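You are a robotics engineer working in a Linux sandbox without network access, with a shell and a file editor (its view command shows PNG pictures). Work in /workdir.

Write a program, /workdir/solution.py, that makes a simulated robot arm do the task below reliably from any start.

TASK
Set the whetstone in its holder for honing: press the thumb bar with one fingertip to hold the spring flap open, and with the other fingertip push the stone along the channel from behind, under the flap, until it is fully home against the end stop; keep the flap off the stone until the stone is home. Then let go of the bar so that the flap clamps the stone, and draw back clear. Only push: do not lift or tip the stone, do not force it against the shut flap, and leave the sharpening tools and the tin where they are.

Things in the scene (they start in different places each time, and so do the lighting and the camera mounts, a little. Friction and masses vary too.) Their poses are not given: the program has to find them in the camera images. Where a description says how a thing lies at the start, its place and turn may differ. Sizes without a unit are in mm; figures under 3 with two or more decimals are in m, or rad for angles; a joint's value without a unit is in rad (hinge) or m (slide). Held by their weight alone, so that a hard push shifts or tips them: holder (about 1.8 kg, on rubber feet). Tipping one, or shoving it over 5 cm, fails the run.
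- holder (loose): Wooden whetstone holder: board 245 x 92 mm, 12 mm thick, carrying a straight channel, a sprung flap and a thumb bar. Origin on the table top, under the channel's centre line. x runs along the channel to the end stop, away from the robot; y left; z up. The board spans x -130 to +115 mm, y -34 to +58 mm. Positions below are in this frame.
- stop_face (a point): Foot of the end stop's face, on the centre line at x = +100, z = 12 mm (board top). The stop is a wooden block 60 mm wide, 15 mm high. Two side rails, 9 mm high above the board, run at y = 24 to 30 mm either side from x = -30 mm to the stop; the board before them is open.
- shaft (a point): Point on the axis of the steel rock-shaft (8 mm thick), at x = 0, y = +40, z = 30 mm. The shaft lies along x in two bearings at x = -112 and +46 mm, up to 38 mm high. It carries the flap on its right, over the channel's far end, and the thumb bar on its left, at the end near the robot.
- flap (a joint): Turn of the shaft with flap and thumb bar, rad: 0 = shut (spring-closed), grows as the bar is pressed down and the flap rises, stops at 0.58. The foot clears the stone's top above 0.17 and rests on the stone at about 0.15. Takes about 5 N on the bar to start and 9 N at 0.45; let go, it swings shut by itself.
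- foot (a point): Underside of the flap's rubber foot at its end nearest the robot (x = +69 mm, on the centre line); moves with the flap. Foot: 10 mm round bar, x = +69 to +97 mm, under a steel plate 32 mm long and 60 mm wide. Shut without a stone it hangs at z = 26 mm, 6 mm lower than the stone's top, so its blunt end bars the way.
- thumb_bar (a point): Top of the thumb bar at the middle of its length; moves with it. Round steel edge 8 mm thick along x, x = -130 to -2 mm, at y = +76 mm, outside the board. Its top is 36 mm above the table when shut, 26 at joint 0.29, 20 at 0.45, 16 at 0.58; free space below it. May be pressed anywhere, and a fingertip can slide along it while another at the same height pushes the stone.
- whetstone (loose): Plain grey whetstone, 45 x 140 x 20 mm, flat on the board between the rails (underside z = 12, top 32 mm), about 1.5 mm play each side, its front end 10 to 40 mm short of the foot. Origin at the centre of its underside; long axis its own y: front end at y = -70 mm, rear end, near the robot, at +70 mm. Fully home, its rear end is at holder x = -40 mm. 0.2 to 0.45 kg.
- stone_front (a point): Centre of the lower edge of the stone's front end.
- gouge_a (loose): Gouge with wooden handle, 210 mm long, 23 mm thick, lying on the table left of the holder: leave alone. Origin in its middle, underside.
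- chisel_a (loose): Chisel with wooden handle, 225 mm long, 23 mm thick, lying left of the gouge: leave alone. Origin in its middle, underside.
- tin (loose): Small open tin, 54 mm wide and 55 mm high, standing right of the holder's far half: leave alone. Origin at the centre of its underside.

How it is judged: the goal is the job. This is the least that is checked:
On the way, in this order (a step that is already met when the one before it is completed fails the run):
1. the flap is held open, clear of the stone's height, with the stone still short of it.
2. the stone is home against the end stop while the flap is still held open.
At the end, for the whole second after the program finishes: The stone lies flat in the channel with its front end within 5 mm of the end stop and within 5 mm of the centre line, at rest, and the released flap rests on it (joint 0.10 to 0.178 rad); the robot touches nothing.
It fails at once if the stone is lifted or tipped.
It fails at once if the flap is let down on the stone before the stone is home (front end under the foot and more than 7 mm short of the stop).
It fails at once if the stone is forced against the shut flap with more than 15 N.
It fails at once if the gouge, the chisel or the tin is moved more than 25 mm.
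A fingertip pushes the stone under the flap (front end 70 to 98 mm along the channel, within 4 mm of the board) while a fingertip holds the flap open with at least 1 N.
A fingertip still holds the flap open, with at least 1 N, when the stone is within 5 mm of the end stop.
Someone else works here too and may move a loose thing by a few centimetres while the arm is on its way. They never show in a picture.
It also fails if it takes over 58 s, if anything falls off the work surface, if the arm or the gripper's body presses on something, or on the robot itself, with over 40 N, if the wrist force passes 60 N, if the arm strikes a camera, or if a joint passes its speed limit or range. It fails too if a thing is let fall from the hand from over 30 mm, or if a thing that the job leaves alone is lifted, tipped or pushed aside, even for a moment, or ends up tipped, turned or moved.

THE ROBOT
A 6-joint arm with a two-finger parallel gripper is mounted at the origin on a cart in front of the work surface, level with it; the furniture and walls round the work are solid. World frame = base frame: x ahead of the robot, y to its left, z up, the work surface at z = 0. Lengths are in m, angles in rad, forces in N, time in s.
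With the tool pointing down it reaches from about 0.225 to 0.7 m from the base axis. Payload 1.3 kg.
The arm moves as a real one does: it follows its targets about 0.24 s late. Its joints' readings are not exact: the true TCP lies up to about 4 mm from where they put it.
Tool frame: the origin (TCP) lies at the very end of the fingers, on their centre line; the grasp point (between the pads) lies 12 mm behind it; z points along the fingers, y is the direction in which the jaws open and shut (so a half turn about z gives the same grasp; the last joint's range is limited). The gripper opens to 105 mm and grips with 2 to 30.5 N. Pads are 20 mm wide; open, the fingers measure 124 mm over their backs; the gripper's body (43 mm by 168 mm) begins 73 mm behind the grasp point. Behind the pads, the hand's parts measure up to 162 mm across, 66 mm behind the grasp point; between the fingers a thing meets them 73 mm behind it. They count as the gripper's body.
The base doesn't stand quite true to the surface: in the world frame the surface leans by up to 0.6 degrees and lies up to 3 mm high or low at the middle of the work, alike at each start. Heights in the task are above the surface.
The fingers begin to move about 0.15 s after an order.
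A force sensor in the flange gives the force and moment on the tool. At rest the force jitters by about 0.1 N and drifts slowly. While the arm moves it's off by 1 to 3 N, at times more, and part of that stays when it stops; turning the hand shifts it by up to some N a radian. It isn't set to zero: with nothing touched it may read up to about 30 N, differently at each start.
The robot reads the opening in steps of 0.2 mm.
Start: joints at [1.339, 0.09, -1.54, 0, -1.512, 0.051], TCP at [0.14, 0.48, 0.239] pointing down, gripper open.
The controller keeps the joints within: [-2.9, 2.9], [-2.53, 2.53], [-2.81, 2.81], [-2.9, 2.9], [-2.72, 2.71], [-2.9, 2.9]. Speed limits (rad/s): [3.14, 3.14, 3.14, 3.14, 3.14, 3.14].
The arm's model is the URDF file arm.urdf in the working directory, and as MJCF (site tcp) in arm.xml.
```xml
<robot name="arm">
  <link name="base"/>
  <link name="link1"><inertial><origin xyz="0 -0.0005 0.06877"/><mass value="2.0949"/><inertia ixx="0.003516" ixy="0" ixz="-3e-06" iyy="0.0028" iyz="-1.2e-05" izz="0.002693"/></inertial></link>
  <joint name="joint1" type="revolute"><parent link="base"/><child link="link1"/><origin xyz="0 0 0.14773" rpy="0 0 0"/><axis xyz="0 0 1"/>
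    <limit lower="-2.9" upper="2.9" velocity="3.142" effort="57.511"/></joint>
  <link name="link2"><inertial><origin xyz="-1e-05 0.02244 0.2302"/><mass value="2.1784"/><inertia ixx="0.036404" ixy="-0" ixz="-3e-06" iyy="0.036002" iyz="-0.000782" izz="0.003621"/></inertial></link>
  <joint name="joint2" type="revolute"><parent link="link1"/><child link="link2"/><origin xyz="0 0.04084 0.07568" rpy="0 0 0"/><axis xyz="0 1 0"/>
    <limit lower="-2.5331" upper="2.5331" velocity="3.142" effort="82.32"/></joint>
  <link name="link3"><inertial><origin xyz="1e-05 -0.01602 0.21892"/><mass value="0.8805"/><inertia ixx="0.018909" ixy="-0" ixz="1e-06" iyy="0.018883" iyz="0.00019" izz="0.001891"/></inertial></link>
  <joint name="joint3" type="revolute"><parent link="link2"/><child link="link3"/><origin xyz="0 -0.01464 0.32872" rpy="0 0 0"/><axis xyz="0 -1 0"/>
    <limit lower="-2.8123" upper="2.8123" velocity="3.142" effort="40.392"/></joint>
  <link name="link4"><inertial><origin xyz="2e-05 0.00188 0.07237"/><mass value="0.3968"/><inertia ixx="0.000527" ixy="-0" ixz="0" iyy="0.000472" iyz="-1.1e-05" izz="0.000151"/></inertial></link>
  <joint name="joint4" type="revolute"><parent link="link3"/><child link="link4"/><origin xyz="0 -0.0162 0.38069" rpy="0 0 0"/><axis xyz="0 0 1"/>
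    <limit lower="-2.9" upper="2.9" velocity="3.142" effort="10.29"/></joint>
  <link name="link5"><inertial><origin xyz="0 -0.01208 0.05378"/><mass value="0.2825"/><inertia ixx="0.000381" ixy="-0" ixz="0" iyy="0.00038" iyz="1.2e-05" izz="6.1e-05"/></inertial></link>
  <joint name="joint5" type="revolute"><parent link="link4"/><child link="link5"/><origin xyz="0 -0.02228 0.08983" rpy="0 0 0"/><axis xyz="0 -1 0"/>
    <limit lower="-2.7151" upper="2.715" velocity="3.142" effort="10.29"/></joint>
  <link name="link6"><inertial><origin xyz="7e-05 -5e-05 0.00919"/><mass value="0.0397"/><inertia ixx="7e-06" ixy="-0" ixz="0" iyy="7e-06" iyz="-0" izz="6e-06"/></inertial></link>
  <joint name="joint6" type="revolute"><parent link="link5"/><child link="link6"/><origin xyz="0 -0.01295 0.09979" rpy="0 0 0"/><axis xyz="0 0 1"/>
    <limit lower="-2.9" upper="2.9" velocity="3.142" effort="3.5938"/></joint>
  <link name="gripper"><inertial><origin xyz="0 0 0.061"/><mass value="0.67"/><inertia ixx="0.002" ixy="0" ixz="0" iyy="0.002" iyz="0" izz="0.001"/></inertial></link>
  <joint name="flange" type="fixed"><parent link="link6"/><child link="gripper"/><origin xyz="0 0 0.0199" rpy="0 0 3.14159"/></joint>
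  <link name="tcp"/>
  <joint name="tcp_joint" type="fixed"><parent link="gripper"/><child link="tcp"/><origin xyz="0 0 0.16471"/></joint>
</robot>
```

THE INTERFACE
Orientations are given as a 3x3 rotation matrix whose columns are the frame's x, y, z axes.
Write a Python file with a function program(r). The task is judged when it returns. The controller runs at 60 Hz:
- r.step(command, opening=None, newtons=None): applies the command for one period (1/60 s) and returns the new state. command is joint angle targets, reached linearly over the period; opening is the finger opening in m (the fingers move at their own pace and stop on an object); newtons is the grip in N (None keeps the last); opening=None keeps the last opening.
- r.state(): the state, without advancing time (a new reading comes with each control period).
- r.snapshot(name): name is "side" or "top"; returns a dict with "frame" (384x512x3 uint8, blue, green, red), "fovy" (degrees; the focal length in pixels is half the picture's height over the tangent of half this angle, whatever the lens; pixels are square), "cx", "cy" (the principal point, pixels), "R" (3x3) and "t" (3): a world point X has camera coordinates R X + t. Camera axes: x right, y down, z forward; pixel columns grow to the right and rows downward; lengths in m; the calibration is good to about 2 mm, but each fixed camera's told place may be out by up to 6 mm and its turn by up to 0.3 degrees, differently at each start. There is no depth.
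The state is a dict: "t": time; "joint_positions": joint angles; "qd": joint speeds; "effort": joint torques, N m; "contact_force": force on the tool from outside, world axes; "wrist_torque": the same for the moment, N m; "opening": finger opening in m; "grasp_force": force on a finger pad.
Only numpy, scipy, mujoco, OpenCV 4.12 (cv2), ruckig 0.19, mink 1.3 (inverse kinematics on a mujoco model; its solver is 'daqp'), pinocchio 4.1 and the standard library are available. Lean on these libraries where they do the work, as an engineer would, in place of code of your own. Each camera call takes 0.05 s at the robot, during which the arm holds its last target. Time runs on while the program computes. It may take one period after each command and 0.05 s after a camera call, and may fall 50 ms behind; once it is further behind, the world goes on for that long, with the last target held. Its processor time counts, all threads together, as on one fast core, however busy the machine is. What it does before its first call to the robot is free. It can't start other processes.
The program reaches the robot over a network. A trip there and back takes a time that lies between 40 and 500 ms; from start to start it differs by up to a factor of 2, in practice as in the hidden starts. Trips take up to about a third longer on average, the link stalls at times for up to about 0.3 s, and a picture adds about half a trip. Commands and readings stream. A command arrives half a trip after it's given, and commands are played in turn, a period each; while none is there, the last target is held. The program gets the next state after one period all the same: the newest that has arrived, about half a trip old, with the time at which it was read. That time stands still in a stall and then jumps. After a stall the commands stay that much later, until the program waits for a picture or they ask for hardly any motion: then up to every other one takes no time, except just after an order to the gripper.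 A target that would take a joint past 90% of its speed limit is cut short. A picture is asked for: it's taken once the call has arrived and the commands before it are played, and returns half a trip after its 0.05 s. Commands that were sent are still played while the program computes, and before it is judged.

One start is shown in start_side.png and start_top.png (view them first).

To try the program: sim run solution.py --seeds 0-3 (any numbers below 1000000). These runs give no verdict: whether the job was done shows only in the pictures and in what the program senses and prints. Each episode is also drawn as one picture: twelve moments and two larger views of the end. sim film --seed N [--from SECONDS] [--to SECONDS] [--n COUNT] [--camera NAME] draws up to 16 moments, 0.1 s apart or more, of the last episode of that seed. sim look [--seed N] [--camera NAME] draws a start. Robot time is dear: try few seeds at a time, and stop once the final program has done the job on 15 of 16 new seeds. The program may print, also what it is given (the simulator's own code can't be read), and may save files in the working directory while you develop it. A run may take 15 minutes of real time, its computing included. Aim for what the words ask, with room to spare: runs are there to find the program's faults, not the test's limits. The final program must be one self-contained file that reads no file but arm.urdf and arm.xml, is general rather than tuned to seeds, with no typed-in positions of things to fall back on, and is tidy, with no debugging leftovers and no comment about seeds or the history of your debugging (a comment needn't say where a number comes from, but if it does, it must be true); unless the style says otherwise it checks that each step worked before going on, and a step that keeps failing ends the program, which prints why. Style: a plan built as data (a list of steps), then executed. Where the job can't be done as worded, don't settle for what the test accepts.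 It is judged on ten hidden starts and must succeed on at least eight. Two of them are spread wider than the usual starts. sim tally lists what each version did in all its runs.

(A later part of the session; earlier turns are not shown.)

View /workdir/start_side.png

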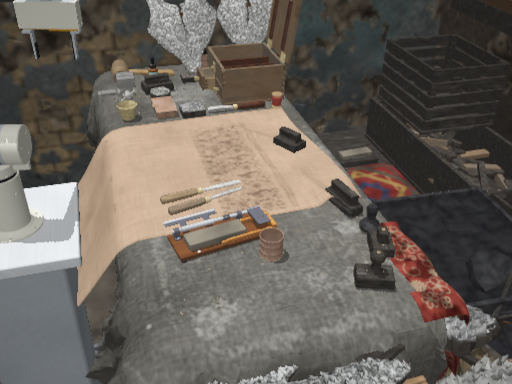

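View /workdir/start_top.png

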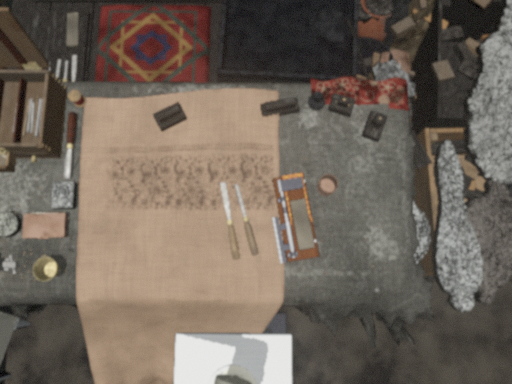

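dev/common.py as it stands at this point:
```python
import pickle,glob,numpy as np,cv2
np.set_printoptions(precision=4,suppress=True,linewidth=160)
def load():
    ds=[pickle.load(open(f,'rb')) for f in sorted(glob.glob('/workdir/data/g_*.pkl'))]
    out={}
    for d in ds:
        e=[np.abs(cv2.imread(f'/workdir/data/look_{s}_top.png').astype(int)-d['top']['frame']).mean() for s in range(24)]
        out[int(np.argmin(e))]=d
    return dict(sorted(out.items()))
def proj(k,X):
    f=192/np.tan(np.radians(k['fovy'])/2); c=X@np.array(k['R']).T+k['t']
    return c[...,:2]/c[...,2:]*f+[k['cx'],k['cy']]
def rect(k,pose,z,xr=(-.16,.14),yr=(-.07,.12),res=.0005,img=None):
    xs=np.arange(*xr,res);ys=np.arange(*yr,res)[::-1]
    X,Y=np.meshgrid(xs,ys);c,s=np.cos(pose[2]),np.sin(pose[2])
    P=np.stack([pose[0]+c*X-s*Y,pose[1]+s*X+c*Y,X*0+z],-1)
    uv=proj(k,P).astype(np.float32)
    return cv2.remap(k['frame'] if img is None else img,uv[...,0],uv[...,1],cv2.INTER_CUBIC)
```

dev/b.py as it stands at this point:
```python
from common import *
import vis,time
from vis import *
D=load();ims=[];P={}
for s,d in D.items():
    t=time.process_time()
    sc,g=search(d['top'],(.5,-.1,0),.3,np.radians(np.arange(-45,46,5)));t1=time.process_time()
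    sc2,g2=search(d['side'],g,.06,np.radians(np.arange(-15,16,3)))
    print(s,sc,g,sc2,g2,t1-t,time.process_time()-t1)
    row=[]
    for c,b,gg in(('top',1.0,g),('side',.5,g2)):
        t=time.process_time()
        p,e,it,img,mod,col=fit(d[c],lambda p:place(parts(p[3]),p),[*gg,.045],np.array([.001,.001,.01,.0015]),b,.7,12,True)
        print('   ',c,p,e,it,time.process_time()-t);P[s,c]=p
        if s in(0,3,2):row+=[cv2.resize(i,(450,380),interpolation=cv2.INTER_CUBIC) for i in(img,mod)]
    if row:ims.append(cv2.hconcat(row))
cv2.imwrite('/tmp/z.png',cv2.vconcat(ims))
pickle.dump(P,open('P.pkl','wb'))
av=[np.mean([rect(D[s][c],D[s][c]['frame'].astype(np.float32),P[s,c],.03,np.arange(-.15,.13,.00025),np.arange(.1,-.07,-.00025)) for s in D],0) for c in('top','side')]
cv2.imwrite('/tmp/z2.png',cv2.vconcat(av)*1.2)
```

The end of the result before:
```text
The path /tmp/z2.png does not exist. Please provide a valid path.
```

```bash
cd /workdir/dev; sed -i 's/cv2.resize(i,(450/cv2.resize(i.astype(np.float32),(450/' b.py; OMP_NUM_THREADS=1 python3 b.py
```

View /tmp/z.png

View /tmp/z2.png

```text
0 0.8024695515632629 [ 0.5572 -0.1184 -0.2618] 0.8020169138908386 [ 0.5486 -0.1156 -0.3142] 1.5420111099999998 0.8063458850000007
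    top [ 0.5549 -0.1177 -0.301   0.0534] 9.495772046037834 9 3.0515167599999993
    side [ 0.5486 -0.1153 -0.3317  0.0536] 16.194282040340266 11 2.397443743
1 0.8504500389099121 [ 0.5646 -0.005   0.2618] 0.8879930377006531 [ 0.5714 -0.0188  0.2618] 1.149622712000001 0.6341398509999987
    top [ 0.5645 -0.0062  0.2678  0.0427] 9.179306343731486 11 3.1138893590000016
    side [ 0.5725 -0.0161  0.2303  0.0422] 16.559878418556806 10 2.7605973609999985
2 0.8301005959510803 [ 0.4736 -0.3259 -0.2618] 0.8776687979698181 [ 0.4723 -0.3193 -0.2618] 1.7008231970000018 0.5653394439999992
    top [ 0.4732 -0.3259 -0.2444  0.0481] 11.378639603013957 3 0.7092939139999999
    side [ 0.4724 -0.3158 -0.2626  0.0484] 19.369138711994776 11 3.6905359430000004
3 0.7911204099655151 [ 0.5048 -0.2923  0.0873] 0.8757225275039673 [ 0.5047 -0.2893  0.0349] 1.900455571000002 0.6392884569999993
    top [ 0.507  -0.2925  0.0551  0.0354] 9.018722724012166 3 0.8000857520000011
    side [ 0.5079 -0.2886  0.0281  0.037 ] 13.6942187667917 6 1.7142648089999994
4 0.8665493130683899 [ 0.5857 -0.1975 -0.2618] 0.8480877876281738 [ 0.5886 -0.1983 -0.2618] 1.2789560040000012 0.6225650169999994
    top [ 0.584  -0.1967 -0.2508  0.0483] 10.1429487885664 5 1.1588291360000014
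    side [ 0.588  -0.2002 -0.2683  0.049 ] 13.427169909047816 7 1.418569823999995
5 0.7651277184486389 [ 0.511  -0.1933 -0.1745] 0.8184287548065186 [ 0.5125 -0.1845 -0.1745] 1.3515609339999983 1.0148390749999976
    top [ 0.5137 -0.1931 -0.1266  0.035 ] 11.135165491134021 5 1.5900835489999992
    side [ 0.5138 -0.1869 -0.1371  0.035 ] 15.994928953657881 8 2.3726623669999967
6 0.785283088684082 [ 0.5007 -0.2296 -0.0873] 0.8008054494857788 [ 0.5047 -0.2179 -0.0873] 1.1922848090000002 0.547033055
    top [ 0.5012 -0.2281 -0.0683  0.0563] 8.42769914033425 5 0.9422022890000008
    side [ 0.5045 -0.2167 -0.1079  0.0586] 18.748669791990213 10 2.249202910000001
7 0.863425076007843 [ 0.5839 -0.1422 -0.1745] 0.8286430239677429 [ 0.5786 -0.1382 -0.1745] 1.1568441530000015 0.6397831139999965
    top [ 0.5847 -0.1441 -0.1618  0.0406] 8.779665049563327 10 1.9859231040000012
    side [ 0.5784 -0.1397 -0.1737  0.0418] 14.448703887626111 4 0.8676398590000005
[ WARN:0@51.782] global loadsave.cpp:1063 imwrite_ Unsupported depth image for selected encoder is fallbacked to CV_8U.
```

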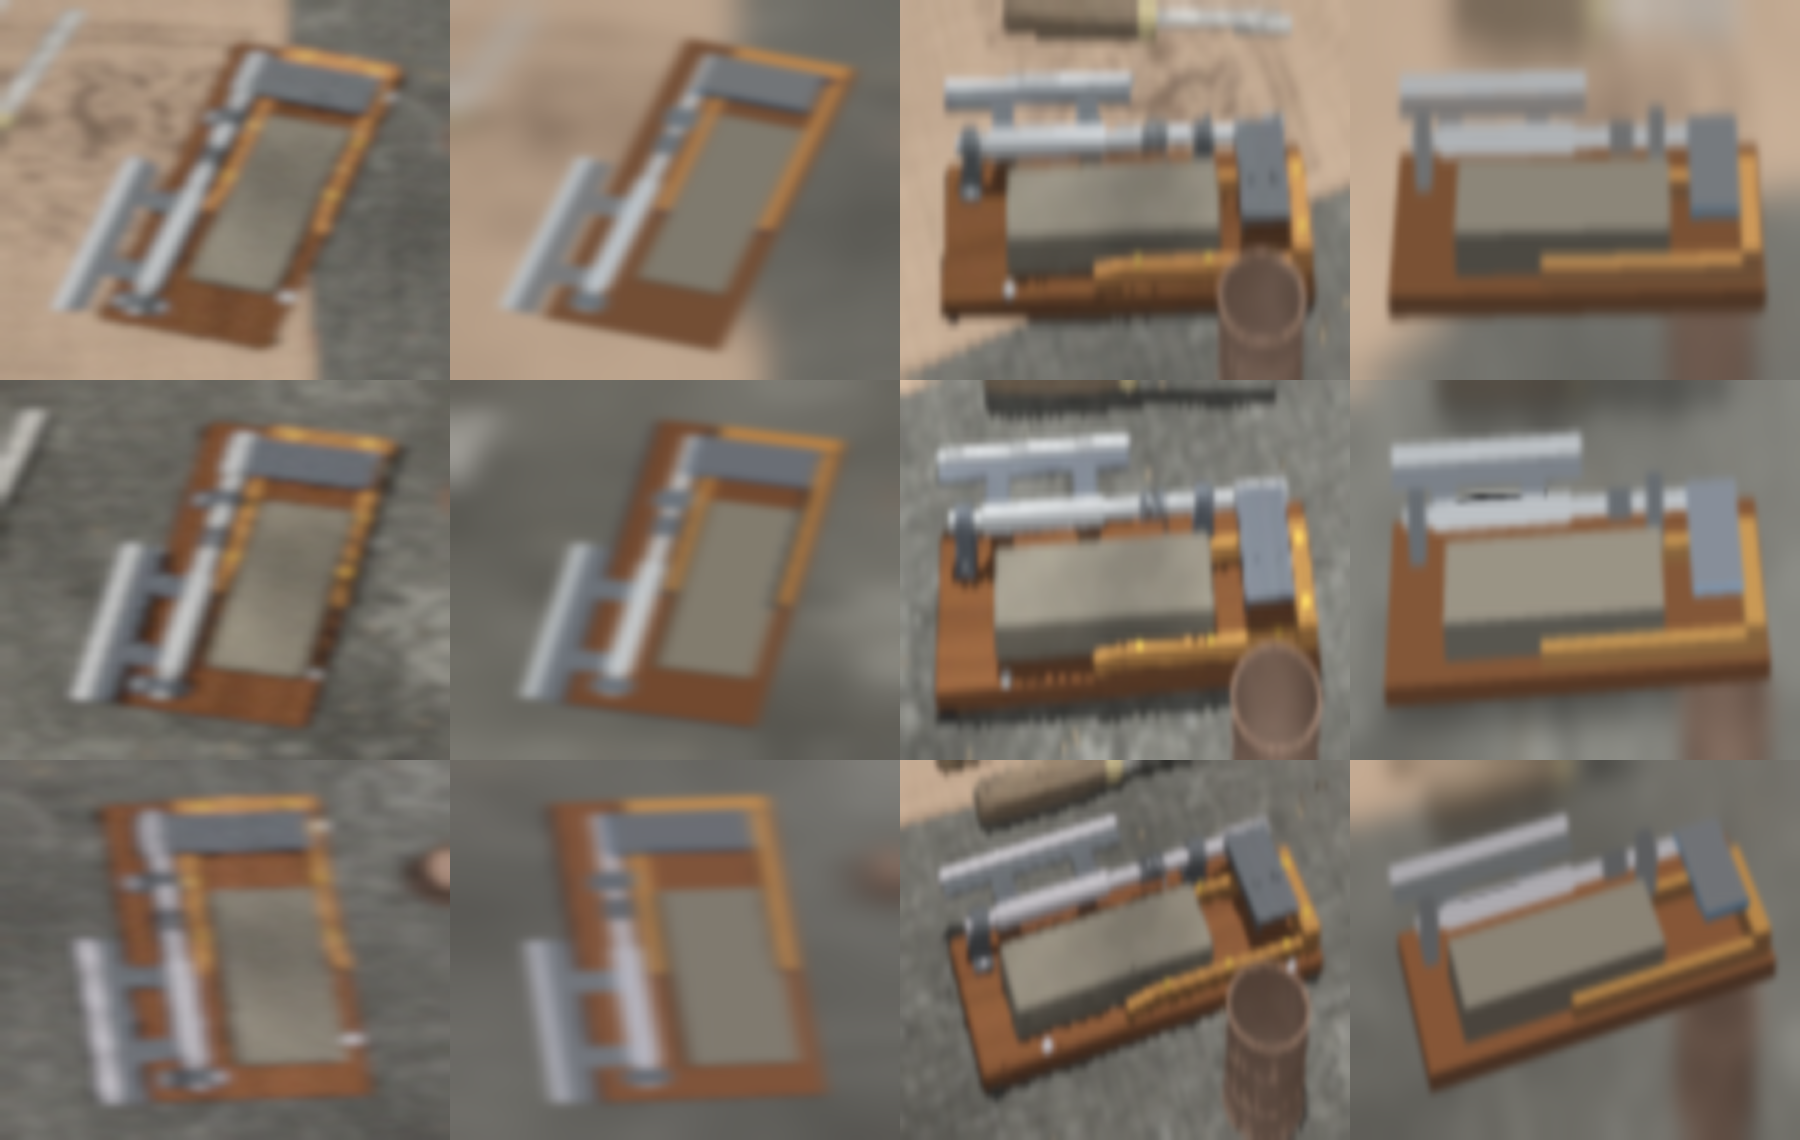

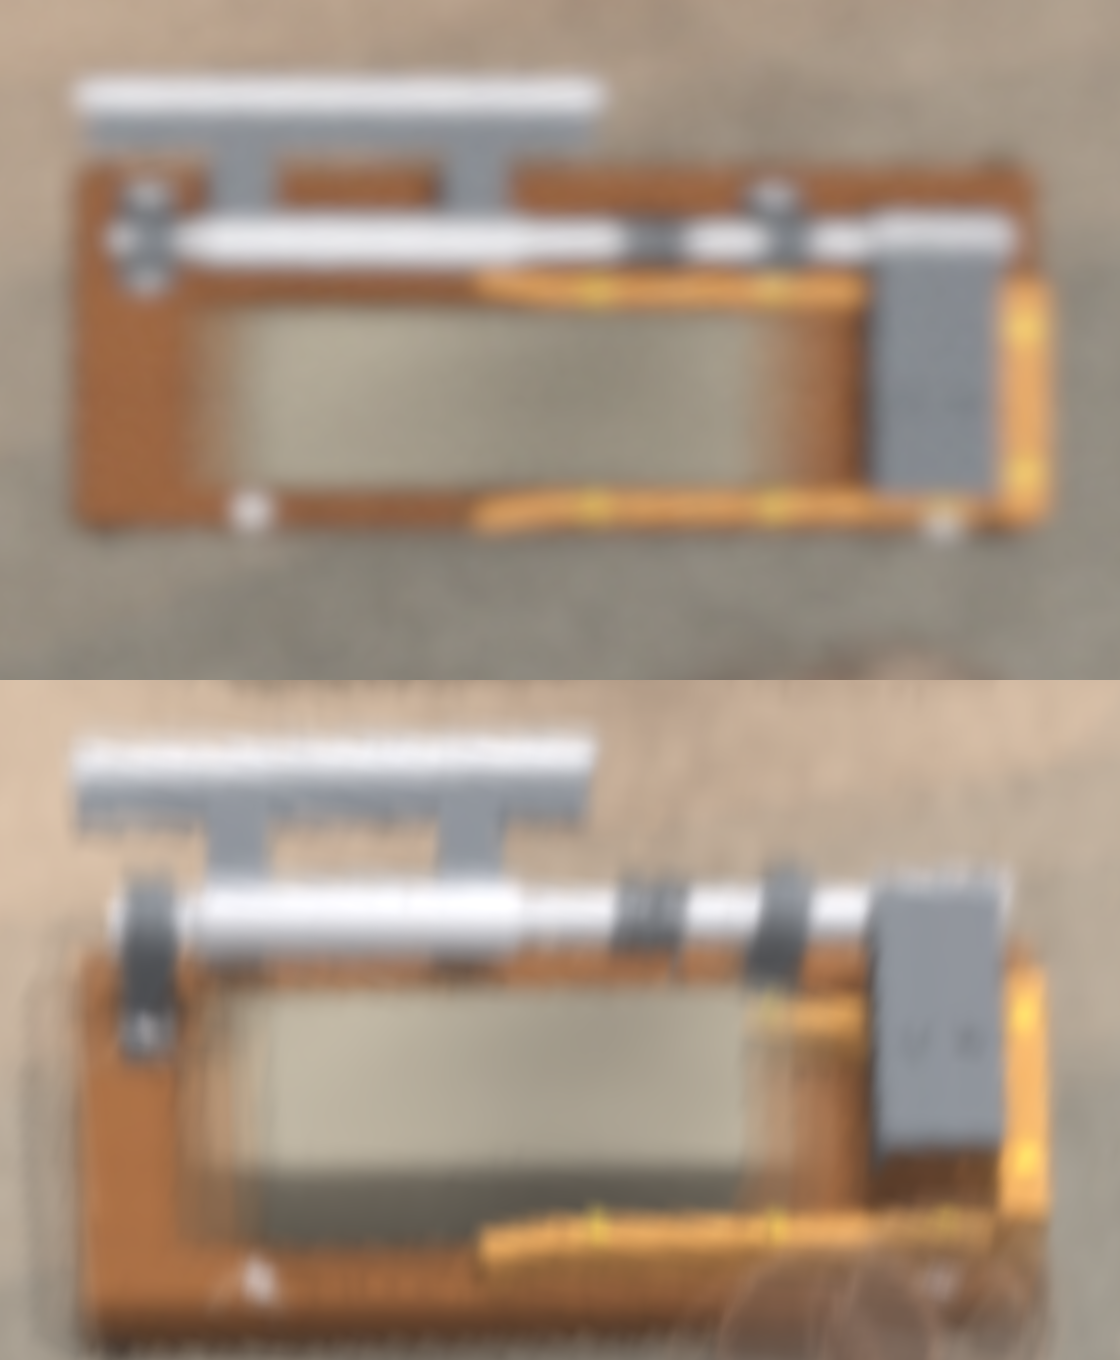

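```bash
cd /workdir; cat dev/vis.py > explore.py; cat >> explore.py <<'E'
import mujoco, mink, pickle, time
from ruckig import Ruckig, InputParameter, Trajectory
class Arm:
    def __init__(s,r):
        s.r=r; s.m=mujoco.MjModel.from_xml_path('arm.xml'); s.c=mink.Configuration(s.m); s.d=mujoco.MjData(s.m)
        s.task=mink.FrameTask('tcp','site',1.,.3); s.st=r.state(); s.q=np.array(s.st['joint_positions']); s.log=[]
        s.p,s.R=s.fk(s.q); s.op=None
    def fk(s,q):
        s.d.qpos[:]=q; mujoco.mj_kinematics(s.m,s.d); return s.d.site_xpos[0].copy(),s.d.site_xmat[0].reshape(3,3).copy()
    def ik(s,p,R,q):
        s.c.update(q); s.task.set_target(mink.SE3.from_rotation_and_translation(mink.SO3.from_matrix(R),p))
        for i in range(60):
            v=mink.solve_ik(s.c,[s.task],1.,'daqp',1e-5 if i else 1e-3); s.c.integrate_inplace(v*min(1,.3/(np.abs(v).max()+1e-12)),1.)
            if np.abs(s.task.compute_error(s.c)).max()<2e-5:break
        return s.c.q.copy()
    def step(s,q):
        s.q=q; s.st=s.r.step(q,s.op); s.log.append((s.fk(q)[0],s.fk(s.st['joint_positions'])[0],s.st))
    def traj(s,a,b,v,acc):
        n=len(a);i=InputParameter(n);i.current_position=list(a);i.target_position=list(b);i.max_velocity=[v]*n;i.max_acceleration=[acc]*n;i.max_jerk=[acc*8]*n
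        t=Trajectory(n);Ruckig(n).calculate(i,t)
        return [np.array(t.at_time(min(x,t.duration))[0]) for x in np.arange(1/60,t.duration+1/60,1/60)]
    def goj(s,p,R):
        q=s.ik(p,R,s.q)
        for x in s.traj(s.q,q,1.2,2.5): s.step(x)
        s.p,s.R=p,R
    def line(s,p,v,stop=None):
        a=s.p;L=np.linalg.norm(p-a)
        for x in s.traj([0],[L],v,.4):
            s.p=a+(p-a)*x[0]/L; s.step(s.ik(s.p,s.R,s.q))
            if stop and stop():return True
    def wait(s,t):
        for _ in range(int(t*60)):s.step(s.q)
    def F(s,n=10): return np.mean([l[2]['contact_force'] for l in s.log[-n:]],0)
def program(r):
    a=Arm(r);shots=[]
    def shot(tag):
        shots.append((tag,r.snapshot('side'),r.snapshot('top'),r.state()))
    shot('start');k=shots[0][2]
    sc,g=search(k,(.5,-.1,0),.3,np.radians(np.arange(-30,31,5)))
    p,e=fit(k,lambda p:place(parts(p[3]),p),[*g,.045],np.array([.001,.001,.01,.0015]),1.,.7,5)
    print(p,r.state()['t'])
    Rh=rot_z(p[2]);W=lambda x,y,z:Rh@np.array([x,y,z])*MM+[p[0],p[1],0]
    R=Rh@np.diag([1.,-1,-1]);R2=Rh@np.diag([-1.,1,-1])
    qs=[a.ik(W(-110,37,150),x,a.q) for x in(R,R2)];print(qs,a.R)
    R=R if abs(qs[0][5])<abs(qs[1][5]) else R2
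    a.op=.065
    a.goj(W(-110,37,150),R);a.wait(.6);shot('high')
    a.line(W(-110,37,55),.1);a.wait(.7);shot('low')
    a.op=.104;a.wait(1);shot('open')
    a.op=0.0;a.wait(1.2);shot('shut')
    a.line(W(-40,0,45),.06);a.wait(.8);shot('overstone');a.wait(.3);f0=a.F()
    a.line(W(-40,0,22),.005,lambda:a.F(2)[2]-f0[2]>3);a.wait(.8);shot('touch');print(a.F()-f0,a.p)
    a.line(W(-40,0,60),.04);a.wait(.6);shot('up')
    pickle.dump((p,shots,a.log),open(f'data/e_{int(p[0]*1000)}.pkl','wb'))
E
sim run explore.py --seeds 3; ls data/e_*
```

```text
seed 3: ran (21.3 s, 0.49 s of it while the program computed)
  peaks (forces smoothed over 0.04 s; joint_speed as a share of its limit): {'wrist_N': 12.11, 'joint_speed': 0.38}
  printed:
    [ 0.50701816 -0.29246785  0.05509083  0.03544099] 0.9917
    [array([-5.31486804e-01,  5.33730888e-02, -1.76929538e+00,  2.13587110e-07,
           -1.31892389e+00, -5.86575244e-01]), array([-0.18273728, -0.07615275, -2.03014068, -0.395103  , -1.13714082,
           -2.9       ])] [[ 2.79038496e-01  9.60279628e-01 -7.43990925e-04]
     [ 9.60276059e-01 -2.79039487e-01 -2.61820492e-03]
     [-2.72181169e-03  1.61432887e-05 -9.99996296e-01]]
    [-3.9633983   2.21184584 11.43231354] [ 0.46707884 -0.29467037  0.03294764]
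seed 3 drawn, picture: /workdir/pics/film_9_3.png
1 run
data/e_507.pkl
```

```bash
cd /workdir/dev; cat > c.py <<'E'
from common import *
import matplotlib
E
python3 c.py; cat > c.py <<'E'
from common import *
p,shots,log=pickle.load(open('../data/e_507.pkl','rb'))
rows=[]
for tag,s,t,st in shots[1:7]:
    c=proj(s,np.array([.43,-.27,.07])).astype(int);A=cv2.resize(s['frame'][c[1]-60:c[1]+60,c[0]-60:c[0]+80],None,fx=4,fy=4,interpolation=cv2.INTER_CUBIC)
    rows.append(A)
T=[cv2.resize(x[2]['frame'][160:310,250:425],(560,480),interpolation=cv2.INTER_CUBIC) for x in shots[1:4]]
cv2.imwrite('/tmp/z.png',cv2.vconcat([cv2.hconcat(rows[:3]),cv2.hconcat(rows[3:]),cv2.hconcat(T)]))
for i in range(0,len(log),10):
    c,m,s=log[i];print(i,round(s['t'],2),c*1e3,(m-c)*1e3,s['contact_force'].round(2),s['wrist_torque'].round(3),round(s['opening'],4),round(s['grasp_force'],2))
E
python3 c.py
```

View /tmp/z.png

View /workdir/pics/film_9_3.png

```text
0 1.01 [139.3287 479.4977 237.2041] [-0.0075 -0.001   0.0004] [ 7.28 -0.03  0.42] [ 0.001 -0.097 -0.053] 0.1052 0.0
10 1.17 [148.6285 475.8628 232.8329] [-9.3071  3.6359  4.3716] [7.31 0.38 0.37] [-0.002 -0.086 -0.048] 0.1052 0.0
20 1.35 [188.0071 460.0325 225.4828] [-48.6598  19.4586  11.7171] [ 6.83 -0.    0.53] [-0.001 -0.071 -0.055] 0.1024 0.0
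30 1.51 [255.7026 424.1717 218.14  ] [-108.7331   53.0135   16.4581] [ 6.01 -0.48 -0.01] [ 0.011 -0.051 -0.051] 0.0719 0.0
40 1.68 [332.8907 364.2905 210.8066] [-157.2204  101.4294   17.5474] [ 6.67 -0.12  0.61] [ 0.03  -0.04  -0.047] 0.0652 0.0
50 1.84 [397.1375 289.6809 203.4843] [-168.9499  150.9406   18.1265] [ 6.94 -1.82  0.4 ] [ 0.016 -0.082 -0.056] 0.065 0.0
60 1.98 [444.9656 204.0608 196.1749] [-164.3051  203.7123   20.0955] [7.48 0.16 0.44] [ 0.032 -0.076 -0.042] 0.065 0.0
70 2.17 [474.5657 110.9905 188.8805] [-116.8821  228.39     19.4072] [ 7.15  0.83 -0.75] [ 0.025 -0.12  -0.038] 0.065 0.0
80 2.34 [484.891   14.3087 181.6027] [-69.6661 248.0099  19.4653] [ 8.48  0.16 -0.31] [ 0.013 -0.128 -0.036] 0.065 0.0
90 2.5 [475.6949 -82.0297 174.3435] [-20.3871 260.9221  19.8224] [ 7.87 -1.88  0.13] [ 0.004 -0.141 -0.033] 0.065 0.0
100 2.68 [ 448.6595 -171.2007  167.1047] [ 32.3379 246.0863  19.069 ] [ 8.75 -1.04 -1.01] [-0.017 -0.143 -0.027] 0.065 0.0
110 2.83 [ 418.1973 -230.6702  159.8881] [ 66.3645 218.2107  19.7573] [ 8.72 -1.1   0.98] [-0.028 -0.144 -0.033] 0.065 0.0
120 3.02 [ 398.7191 -257.9108  152.6956] [ 69.2828 142.4169  18.9723] [ 7.91 -2.83 -0.03] [-0.058 -0.131 -0.016] 0.065 0.0
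130 3.17 [ 395.1463 -261.58    150.0001] [46.4921 74.6832 14.7607] [ 7.4  -1.18 -0.32] [-0.082 -0.112 -0.019] 0.065 0.0
140 3.34 [ 395.1463 -261.58    150.0001] [20.4476 27.8246  7.535 ] [ 7.2  -3.6  -0.44] [-0.079 -0.088 -0.014] 0.065 0.0
150 3.49 [ 395.1463 -261.58    150.0001] [7.0381 9.1424 2.638 ] [ 7.73 -2.81  0.57] [-0.064 -0.091 -0.005] 0.065 0.0
160 3.67 [ 395.1463 -261.58    150.0001] [2.0966 2.5908 0.8135] [ 7.59 -2.24  0.35] [-0.045 -0.099 -0.007] 0.065 0.0
170 4.5 [ 395.148  -261.5811  149.6924] [0.0262 0.041  0.3092] [ 7.65 -2.09  0.4 ] [-0.029 -0.106 -0.004] 0.065 0.0
180 4.68 [ 395.1477 -261.5809  142.7083] [0.0148 0.0301 7.2899] [ 7.99 -1.84  0.56] [-0.034 -0.111 -0.007] 0.065 0.0
190 4.83 [ 395.1477 -261.5809  127.0833] [ 0.0932 -0.0216 22.7077] [ 7.72 -1.79  0.36] [-0.035 -0.113 -0.   ] 0.065 0.0
200 5.01 [ 395.1477 -261.5809  110.4167] [ 0.4855 -0.2497 36.5279] [ 7.78 -2.48  0.63] [-0.042 -0.111 -0.009] 0.065 0.0
210 5.17 [ 395.1477 -261.5809   93.75  ] [ 0.6285 -0.3357 42.8985] [ 7.9  -2.53  0.38] [-0.035 -0.109 -0.004] 0.065 0.0
220 5.33 [ 395.1477 -261.5809   77.0833] [ 0.2267 -0.0995 43.6288] [ 8.08 -2.89  0.78] [-0.038 -0.107 -0.004] 0.065 0.0
230 5.51 [ 395.1477 -261.5809   61.6806] [ 0.1539 -0.0559 40.4637] [ 7.63 -2.67  0.06] [-0.037 -0.109 -0.011] 0.065 0.0
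240 5.66 [ 395.1476 -261.5808   55.2264] [ 0.1745 -0.0696 31.8955] [ 7.52 -2.55  0.95] [-0.034 -0.109 -0.014] 0.065 0.0
250 5.85 [ 395.1477 -261.5809   55.    ] [-0.0027  0.0315 14.0704] [ 7.58 -2.38  0.28] [-0.039 -0.106 -0.011] 0.065 0.0
260 5.97 [ 395.1477 -261.5809   55.    ] [-0.1528  0.1227  6.1397] [ 8.16 -2.22  0.45] [-0.039 -0.115 -0.011] 0.065 0.0
270 6.18 [ 395.1477 -261.5809   55.    ] [ 0.058  -0.0552  1.4124] [ 7.91 -2.43  0.91] [-0.036 -0.107 -0.004] 0.065 0.0
280 6.35 [ 395.1477 -261.5809   55.    ] [ 0.1242 -0.0921  0.5423] [ 7.72 -2.06  0.54] [-0.042 -0.106 -0.009] 0.065 0.0
290 7.17 [ 395.1477 -261.5809   55.    ] [-0.0045 -0.0199  0.0079] [ 7.71 -2.46  1.03] [-0.036 -0.111 -0.005] 0.065 0.0
300 7.32 [ 395.1477 -261.5809   55.    ] [-0.0049 -0.014   0.0036] [ 7.58 -2.18  0.83] [-0.041 -0.108 -0.006] 0.065 0.0
310 7.5 [ 395.1477 -261.5809   55.    ] [-0.0088 -0.0156  0.0019] [ 7.79 -2.35  1.06] [-0.041 -0.11  -0.002] 0.0727 0.0
320 7.65 [ 395.1477 -261.5809   55.    ] [-0.0077 -0.0154  0.0024] [ 7.77 -2.52  1.07] [-0.046 -0.11  -0.006] 0.1002 0.0
330 7.83 [ 395.1477 -261.5809   55.    ] [-0.0074 -0.0155  0.0021] [ 7.67 -2.32  0.79] [-0.028 -0.106 -0.003] 0.1039 0.0
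340 8.01 [ 395.1477 -261.5809   55.    ] [-0.0074 -0.016   0.0025] [ 7.69 -2.56  0.9 ] [-0.037 -0.106 -0.01 ] 0.1039 0.0
350 8.83 [ 395.1477 -261.5809   55.    ] [-0.009  -0.0161 -0.0002] [ 7.5  -2.62  1.41] [-0.035 -0.107 -0.011] 0.1039 0.0
360 8.97 [ 395.1477 -261.5809   55.    ] [-0.008  -0.0156  0.0016] [ 7.73 -2.58  0.84] [-0.033 -0.103 -0.008] 0.1039 0.0
370 9.16 [ 395.1477 -261.5809   55.    ] [-0.0059 -0.0145  0.0037] [ 7.84 -2.33  0.89] [-0.037 -0.116 -0.011] 0.1002 0.0
380 9.32 [ 395.1477 -261.5809   55.    ] [-0.0077 -0.016   0.0019] [ 7.57 -2.28  1.07] [-0.034 -0.111 -0.016] 0.0662 0.0
390 9.47 [ 395.1477 -261.5809   55.    ] [-0.0051 -0.0181  0.0056] [ 7.69 -2.51  0.95] [-0.029 -0.109 -0.007] 0.0322 0.0
400 9.67 [ 395.1477 -261.5809   55.    ] [-0.0055 -0.0151  0.0014] [ 7.7  -2.34  1.13] [-0.032 -0.109 -0.001] 0.0015 0.0
410 9.8 [ 395.1477 -261.5809   55.    ] [-0.0081 -0.0177  0.0025] [ 7.72 -2.54  0.94] [-0.04  -0.099 -0.01 ] 0.0005 0.0
420 10.61 [ 395.1499 -261.5819   54.9997] [-0.0087 -0.0153  0.0053] [ 7.92 -2.32  1.02] [-0.036 -0.109 -0.008] 0.0005 0.0
430 10.78 [ 397.9966 -262.8915   54.6039] [-2.8562  1.2932  0.3989] [ 7.51 -2.3   0.94] [-0.038 -0.115 -0.007] 0.0005 0.0
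440 10.94 [ 406.6396 -266.8674   53.4024] [-11.497    5.2717   1.5951] [ 7.81 -2.65  1.13] [-0.038 -0.108 -0.008] 0.0005 0.0
450 11.08 [ 415.6528 -271.0136   52.1493] [-21.0419   9.7283   0.9057] [ 7.83 -1.99  0.05] [-0.023 -0.088 -0.015] 0.0005 0.0
460 11.26 [ 424.6661 -275.1598   50.8963] [-24.4604  10.5855   1.7486] [ 7.28 -2.2   0.02] [-0.034 -0.1   -0.003] 0.0005 0.0
470 11.43 [ 433.6793 -279.3061   49.6433] [-25.442   10.4284   2.9994] [ 7.2  -2.11  0.24] [-0.037 -0.093 -0.007] 0.0005 0.0
480 11.58 [ 442.6926 -283.4523   48.3902] [-26.9693  11.6548   3.5671] [ 6.79 -2.06  0.54] [-0.039 -0.092 -0.016] 0.0005 0.0
490 11.78 [ 451.7058 -287.5985   47.1372] [-25.2382  11.3834   3.5208] [ 6.6  -2.55  0.03] [-0.034 -0.093 -0.013] 0.0005 0.0
500 11.95 [ 460.7153 -291.743    45.8847] [-25.2402  11.5426   3.5633] [ 7.92 -2.   -0.11] [-0.037 -0.1   -0.011] 0.0005 0.0
510 12.11 [ 466.7419 -294.5147   45.0462] [-22.7159  10.4203   3.2273] [ 7.46 -2.18  0.73] [-0.041 -0.1   -0.008] 0.0005 0.0
520 12.28 [ 467.0788 -294.6704   45.    ] [-14.0486   6.4366   2.0322] [ 7.22 -2.17  0.65] [-0.042 -0.096 -0.014] 0.0005 0.0
530 12.44 [ 467.0788 -294.6704   45.    ] [-5.8859  2.6758  0.8448] [ 7.48 -2.38  0.18] [-0.033 -0.104 -0.002] 0.0005 0.0
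540 12.61 [ 467.0788 -294.6704   45.    ] [-1.8326  0.826   0.1177] [ 7.43 -2.02 -0.05] [-0.037 -0.097 -0.012] 0.0005 0.0
550 12.78 [ 467.0788 -294.6704   45.    ] [-0.5907  0.2597  0.0043] [ 7.42 -2.41  0.25] [-0.032 -0.1   -0.009] 0.0005 0.0
560 12.93 [ 467.0788 -294.6704   45.    ] [-0.208   0.0804  0.0309] [ 7.35 -2.09  0.09] [-0.035 -0.102 -0.005] 0.0005 0.0
570 13.76 [ 467.0788 -294.6704   45.    ] [-0.01   -0.0146  0.0009] [ 7.15 -2.    0.2 ] [-0.039 -0.1   -0.011] 0.0005 0.0
580 13.91 [ 467.0788 -294.6704   45.    ] [-0.0048 -0.011   0.0005] [ 7.23 -2.07  0.12] [-0.041 -0.089 -0.009] 0.0005 0.0
590 14.09 [ 467.0789 -294.6704   44.5315] [-0.0077 -0.0163  0.4723] [ 6.91 -2.2   0.13] [-0.038 -0.095 -0.004] 0.0005 0.0
600 14.26 [ 467.0789 -294.6704   43.6981] [-0.008  -0.0147  1.3032] [ 6.97 -2.23  0.23] [-0.038 -0.096 -0.001] 0.0005 0.0
610 14.38 [ 467.0789 -294.6704   42.8648] [-0.0071 -0.0158  2.1356] [ 7.17 -2.11  0.15] [-0.03  -0.093 -0.004] 0.0005 0.0
620 14.59 [ 467.0789 -294.6704   42.0315] [-0.0891  0.0325  2.1933] [ 7.12 -1.99  0.34] [-0.028 -0.094 -0.007] 0.0005 0.0
630 14.73 [ 467.0789 -294.6704   41.1981] [ 0.264  -0.1703  2.5786] [ 7.   -1.98  0.5 ] [-0.028 -0.098 -0.012] 0.0005 0.0
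640 14.92 [ 467.0789 -294.6704   40.3648] [ 0.6305 -0.3785  2.8031] [ 7.01 -2.67  0.23] [-0.04  -0.098 -0.   ] 0.0005 0.0
650 14.93 [ 467.0789 -294.6704   39.5315] [ 0.6572 -0.394   3.5765] [ 7.12 -2.36  0.53] [-0.033 -0.099 -0.006] 0.0005 0.0
660 15.23 [ 467.0789 -294.6704   38.6981] [ 1.0592 -0.6239  3.3985] [ 7.16 -2.76  0.27] [-0.045 -0.106 -0.008] 0.0005 0.0
670 15.4 [ 467.0789 -294.6704   37.8648] [ 0.449 -0.272  3.233] [ 7.47 -2.47  0.43] [-0.032 -0.103 -0.007] 0.0005 0.0
680 15.57 [ 467.0789 -294.6704   37.0315] [ 0.1542 -0.1092  3.1273] [ 7.82 -2.72  0.21] [-0.047 -0.112 -0.008] 0.0005 0.0
690 15.74 [ 467.0789 -294.6704   36.1981] [ 0.0483 -0.0487  3.0817] [ 8.32 -2.35  0.41] [-0.035 -0.116 -0.013] 0.0005 0.0
700 15.93 [ 467.0789 -294.6704   35.3648] [ 0.0067 -0.0256  2.9728] [ 7.98 -2.63  0.74] [-0.04  -0.111 -0.009] 0.0005 0.0
710 16.07 [ 467.0788 -294.6704   34.5315] [-0.0009 -0.0181  3.0945] [ 7.53 -2.47  0.37] [-0.041 -0.115 -0.01 ] 0.0005 0.0
720 16.22 [ 467.0788 -294.6704   33.6981] [-0.003  -0.016   3.1767] [ 7.53 -2.6   0.97] [-0.034 -0.112 -0.01 ] 0.0005 0.0
730 16.43 [ 467.0788 -294.6704   32.9481] [ 0.0151 -0.0328  3.3842] [ 6.11 -1.84  3.3 ] [ 0.108  0.141 -0.014] 0.0005 1.4
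740 16.56 [ 467.0788 -294.6704   32.9481] [ 0.2731 -0.1977  3.3544] [ 4.7  -1.13  6.3 ] [ 0.199  0.362 -0.006] 0.0005 2.83
750 16.76 [ 467.0788 -294.6704   32.9481] [ 0.5872 -0.3908  3.3241] [ 4.11 -0.62  9.26] [0.289 0.556 0.012] 0.0005 4.27
760 16.93 [ 467.0788 -294.6704   32.9481] [ 0.8251 -0.5329  3.3109] [ 3.23 -0.01 10.84] [0.347 0.668 0.007] 0.0005 5.17
770 17.05 [ 467.0788 -294.6704   32.9481] [ 0.929  -0.5945  3.3055] [ 3.02 -0.03 11.49] [0.365 0.702 0.019] 0.0005 5.4
780 17.87 [ 467.0788 -294.6704   33.014 ] [ 1.0007 -0.6359  3.2367] [ 3.   -0.23 11.71] [0.369 0.724 0.018] 0.0005 5.54
790 18.03 [ 467.0784 -294.6701   37.1384] [ 1.0005 -0.6362 -0.8866] [ 3.12 -0.16 11.91] [0.375 0.72  0.008] 0.0005 5.53
800 18.19 [ 467.0782 -294.67     43.8049] [ 0.9973 -0.6386 -7.5552] [ 3.26 -0.1  11.64] [0.372 0.72  0.022] 0.0005 5.53
810 18.38 [ 467.0781 -294.6699   50.4716] [  0.9744  -0.62   -14.1994] [ 6.18 -1.54  9.08] [0.06  0.209 0.019] 0.0005 4.25
820 18.56 [ 467.078  -294.6699   57.1034] [ -1.4094   0.7816 -20.6614] [ 8.15 -2.24  0.11] [-0.049 -0.122 -0.014] 0.0005 0.04
830 18.73 [ 467.0788 -294.6704   59.9975] [ -2.7949   1.5733 -17.9594] [ 8.1  -2.08 -0.63] [-0.034 -0.096 -0.016] 0.0005 0.0
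840 18.88 [ 467.0788 -294.6704   60.    ] [-1.0822  0.5975 -9.0817] [ 7.5  -2.11 -0.14] [-0.039 -0.11  -0.012] 0.0005 0.0
850 19.04 [ 467.0788 -294.6704   60.    ] [-0.202   0.0951 -2.8256] [ 7.66 -2.47 -0.  ] [-0.032 -0.104 -0.01 ] 0.0005 0.0
860 19.21 [ 467.0788 -294.6704   60.    ] [-0.1354  0.0554 -0.897 ] [ 7.91 -2.39 -0.24] [-0.031 -0.099 -0.011] 0.0005 0.0
Traceback (most recent call last):
  File "/workdir/dev/c.py", line 2, in <module>
    import matplotlib
ModuleNotFoundError: No module named 'matplotlib'
```

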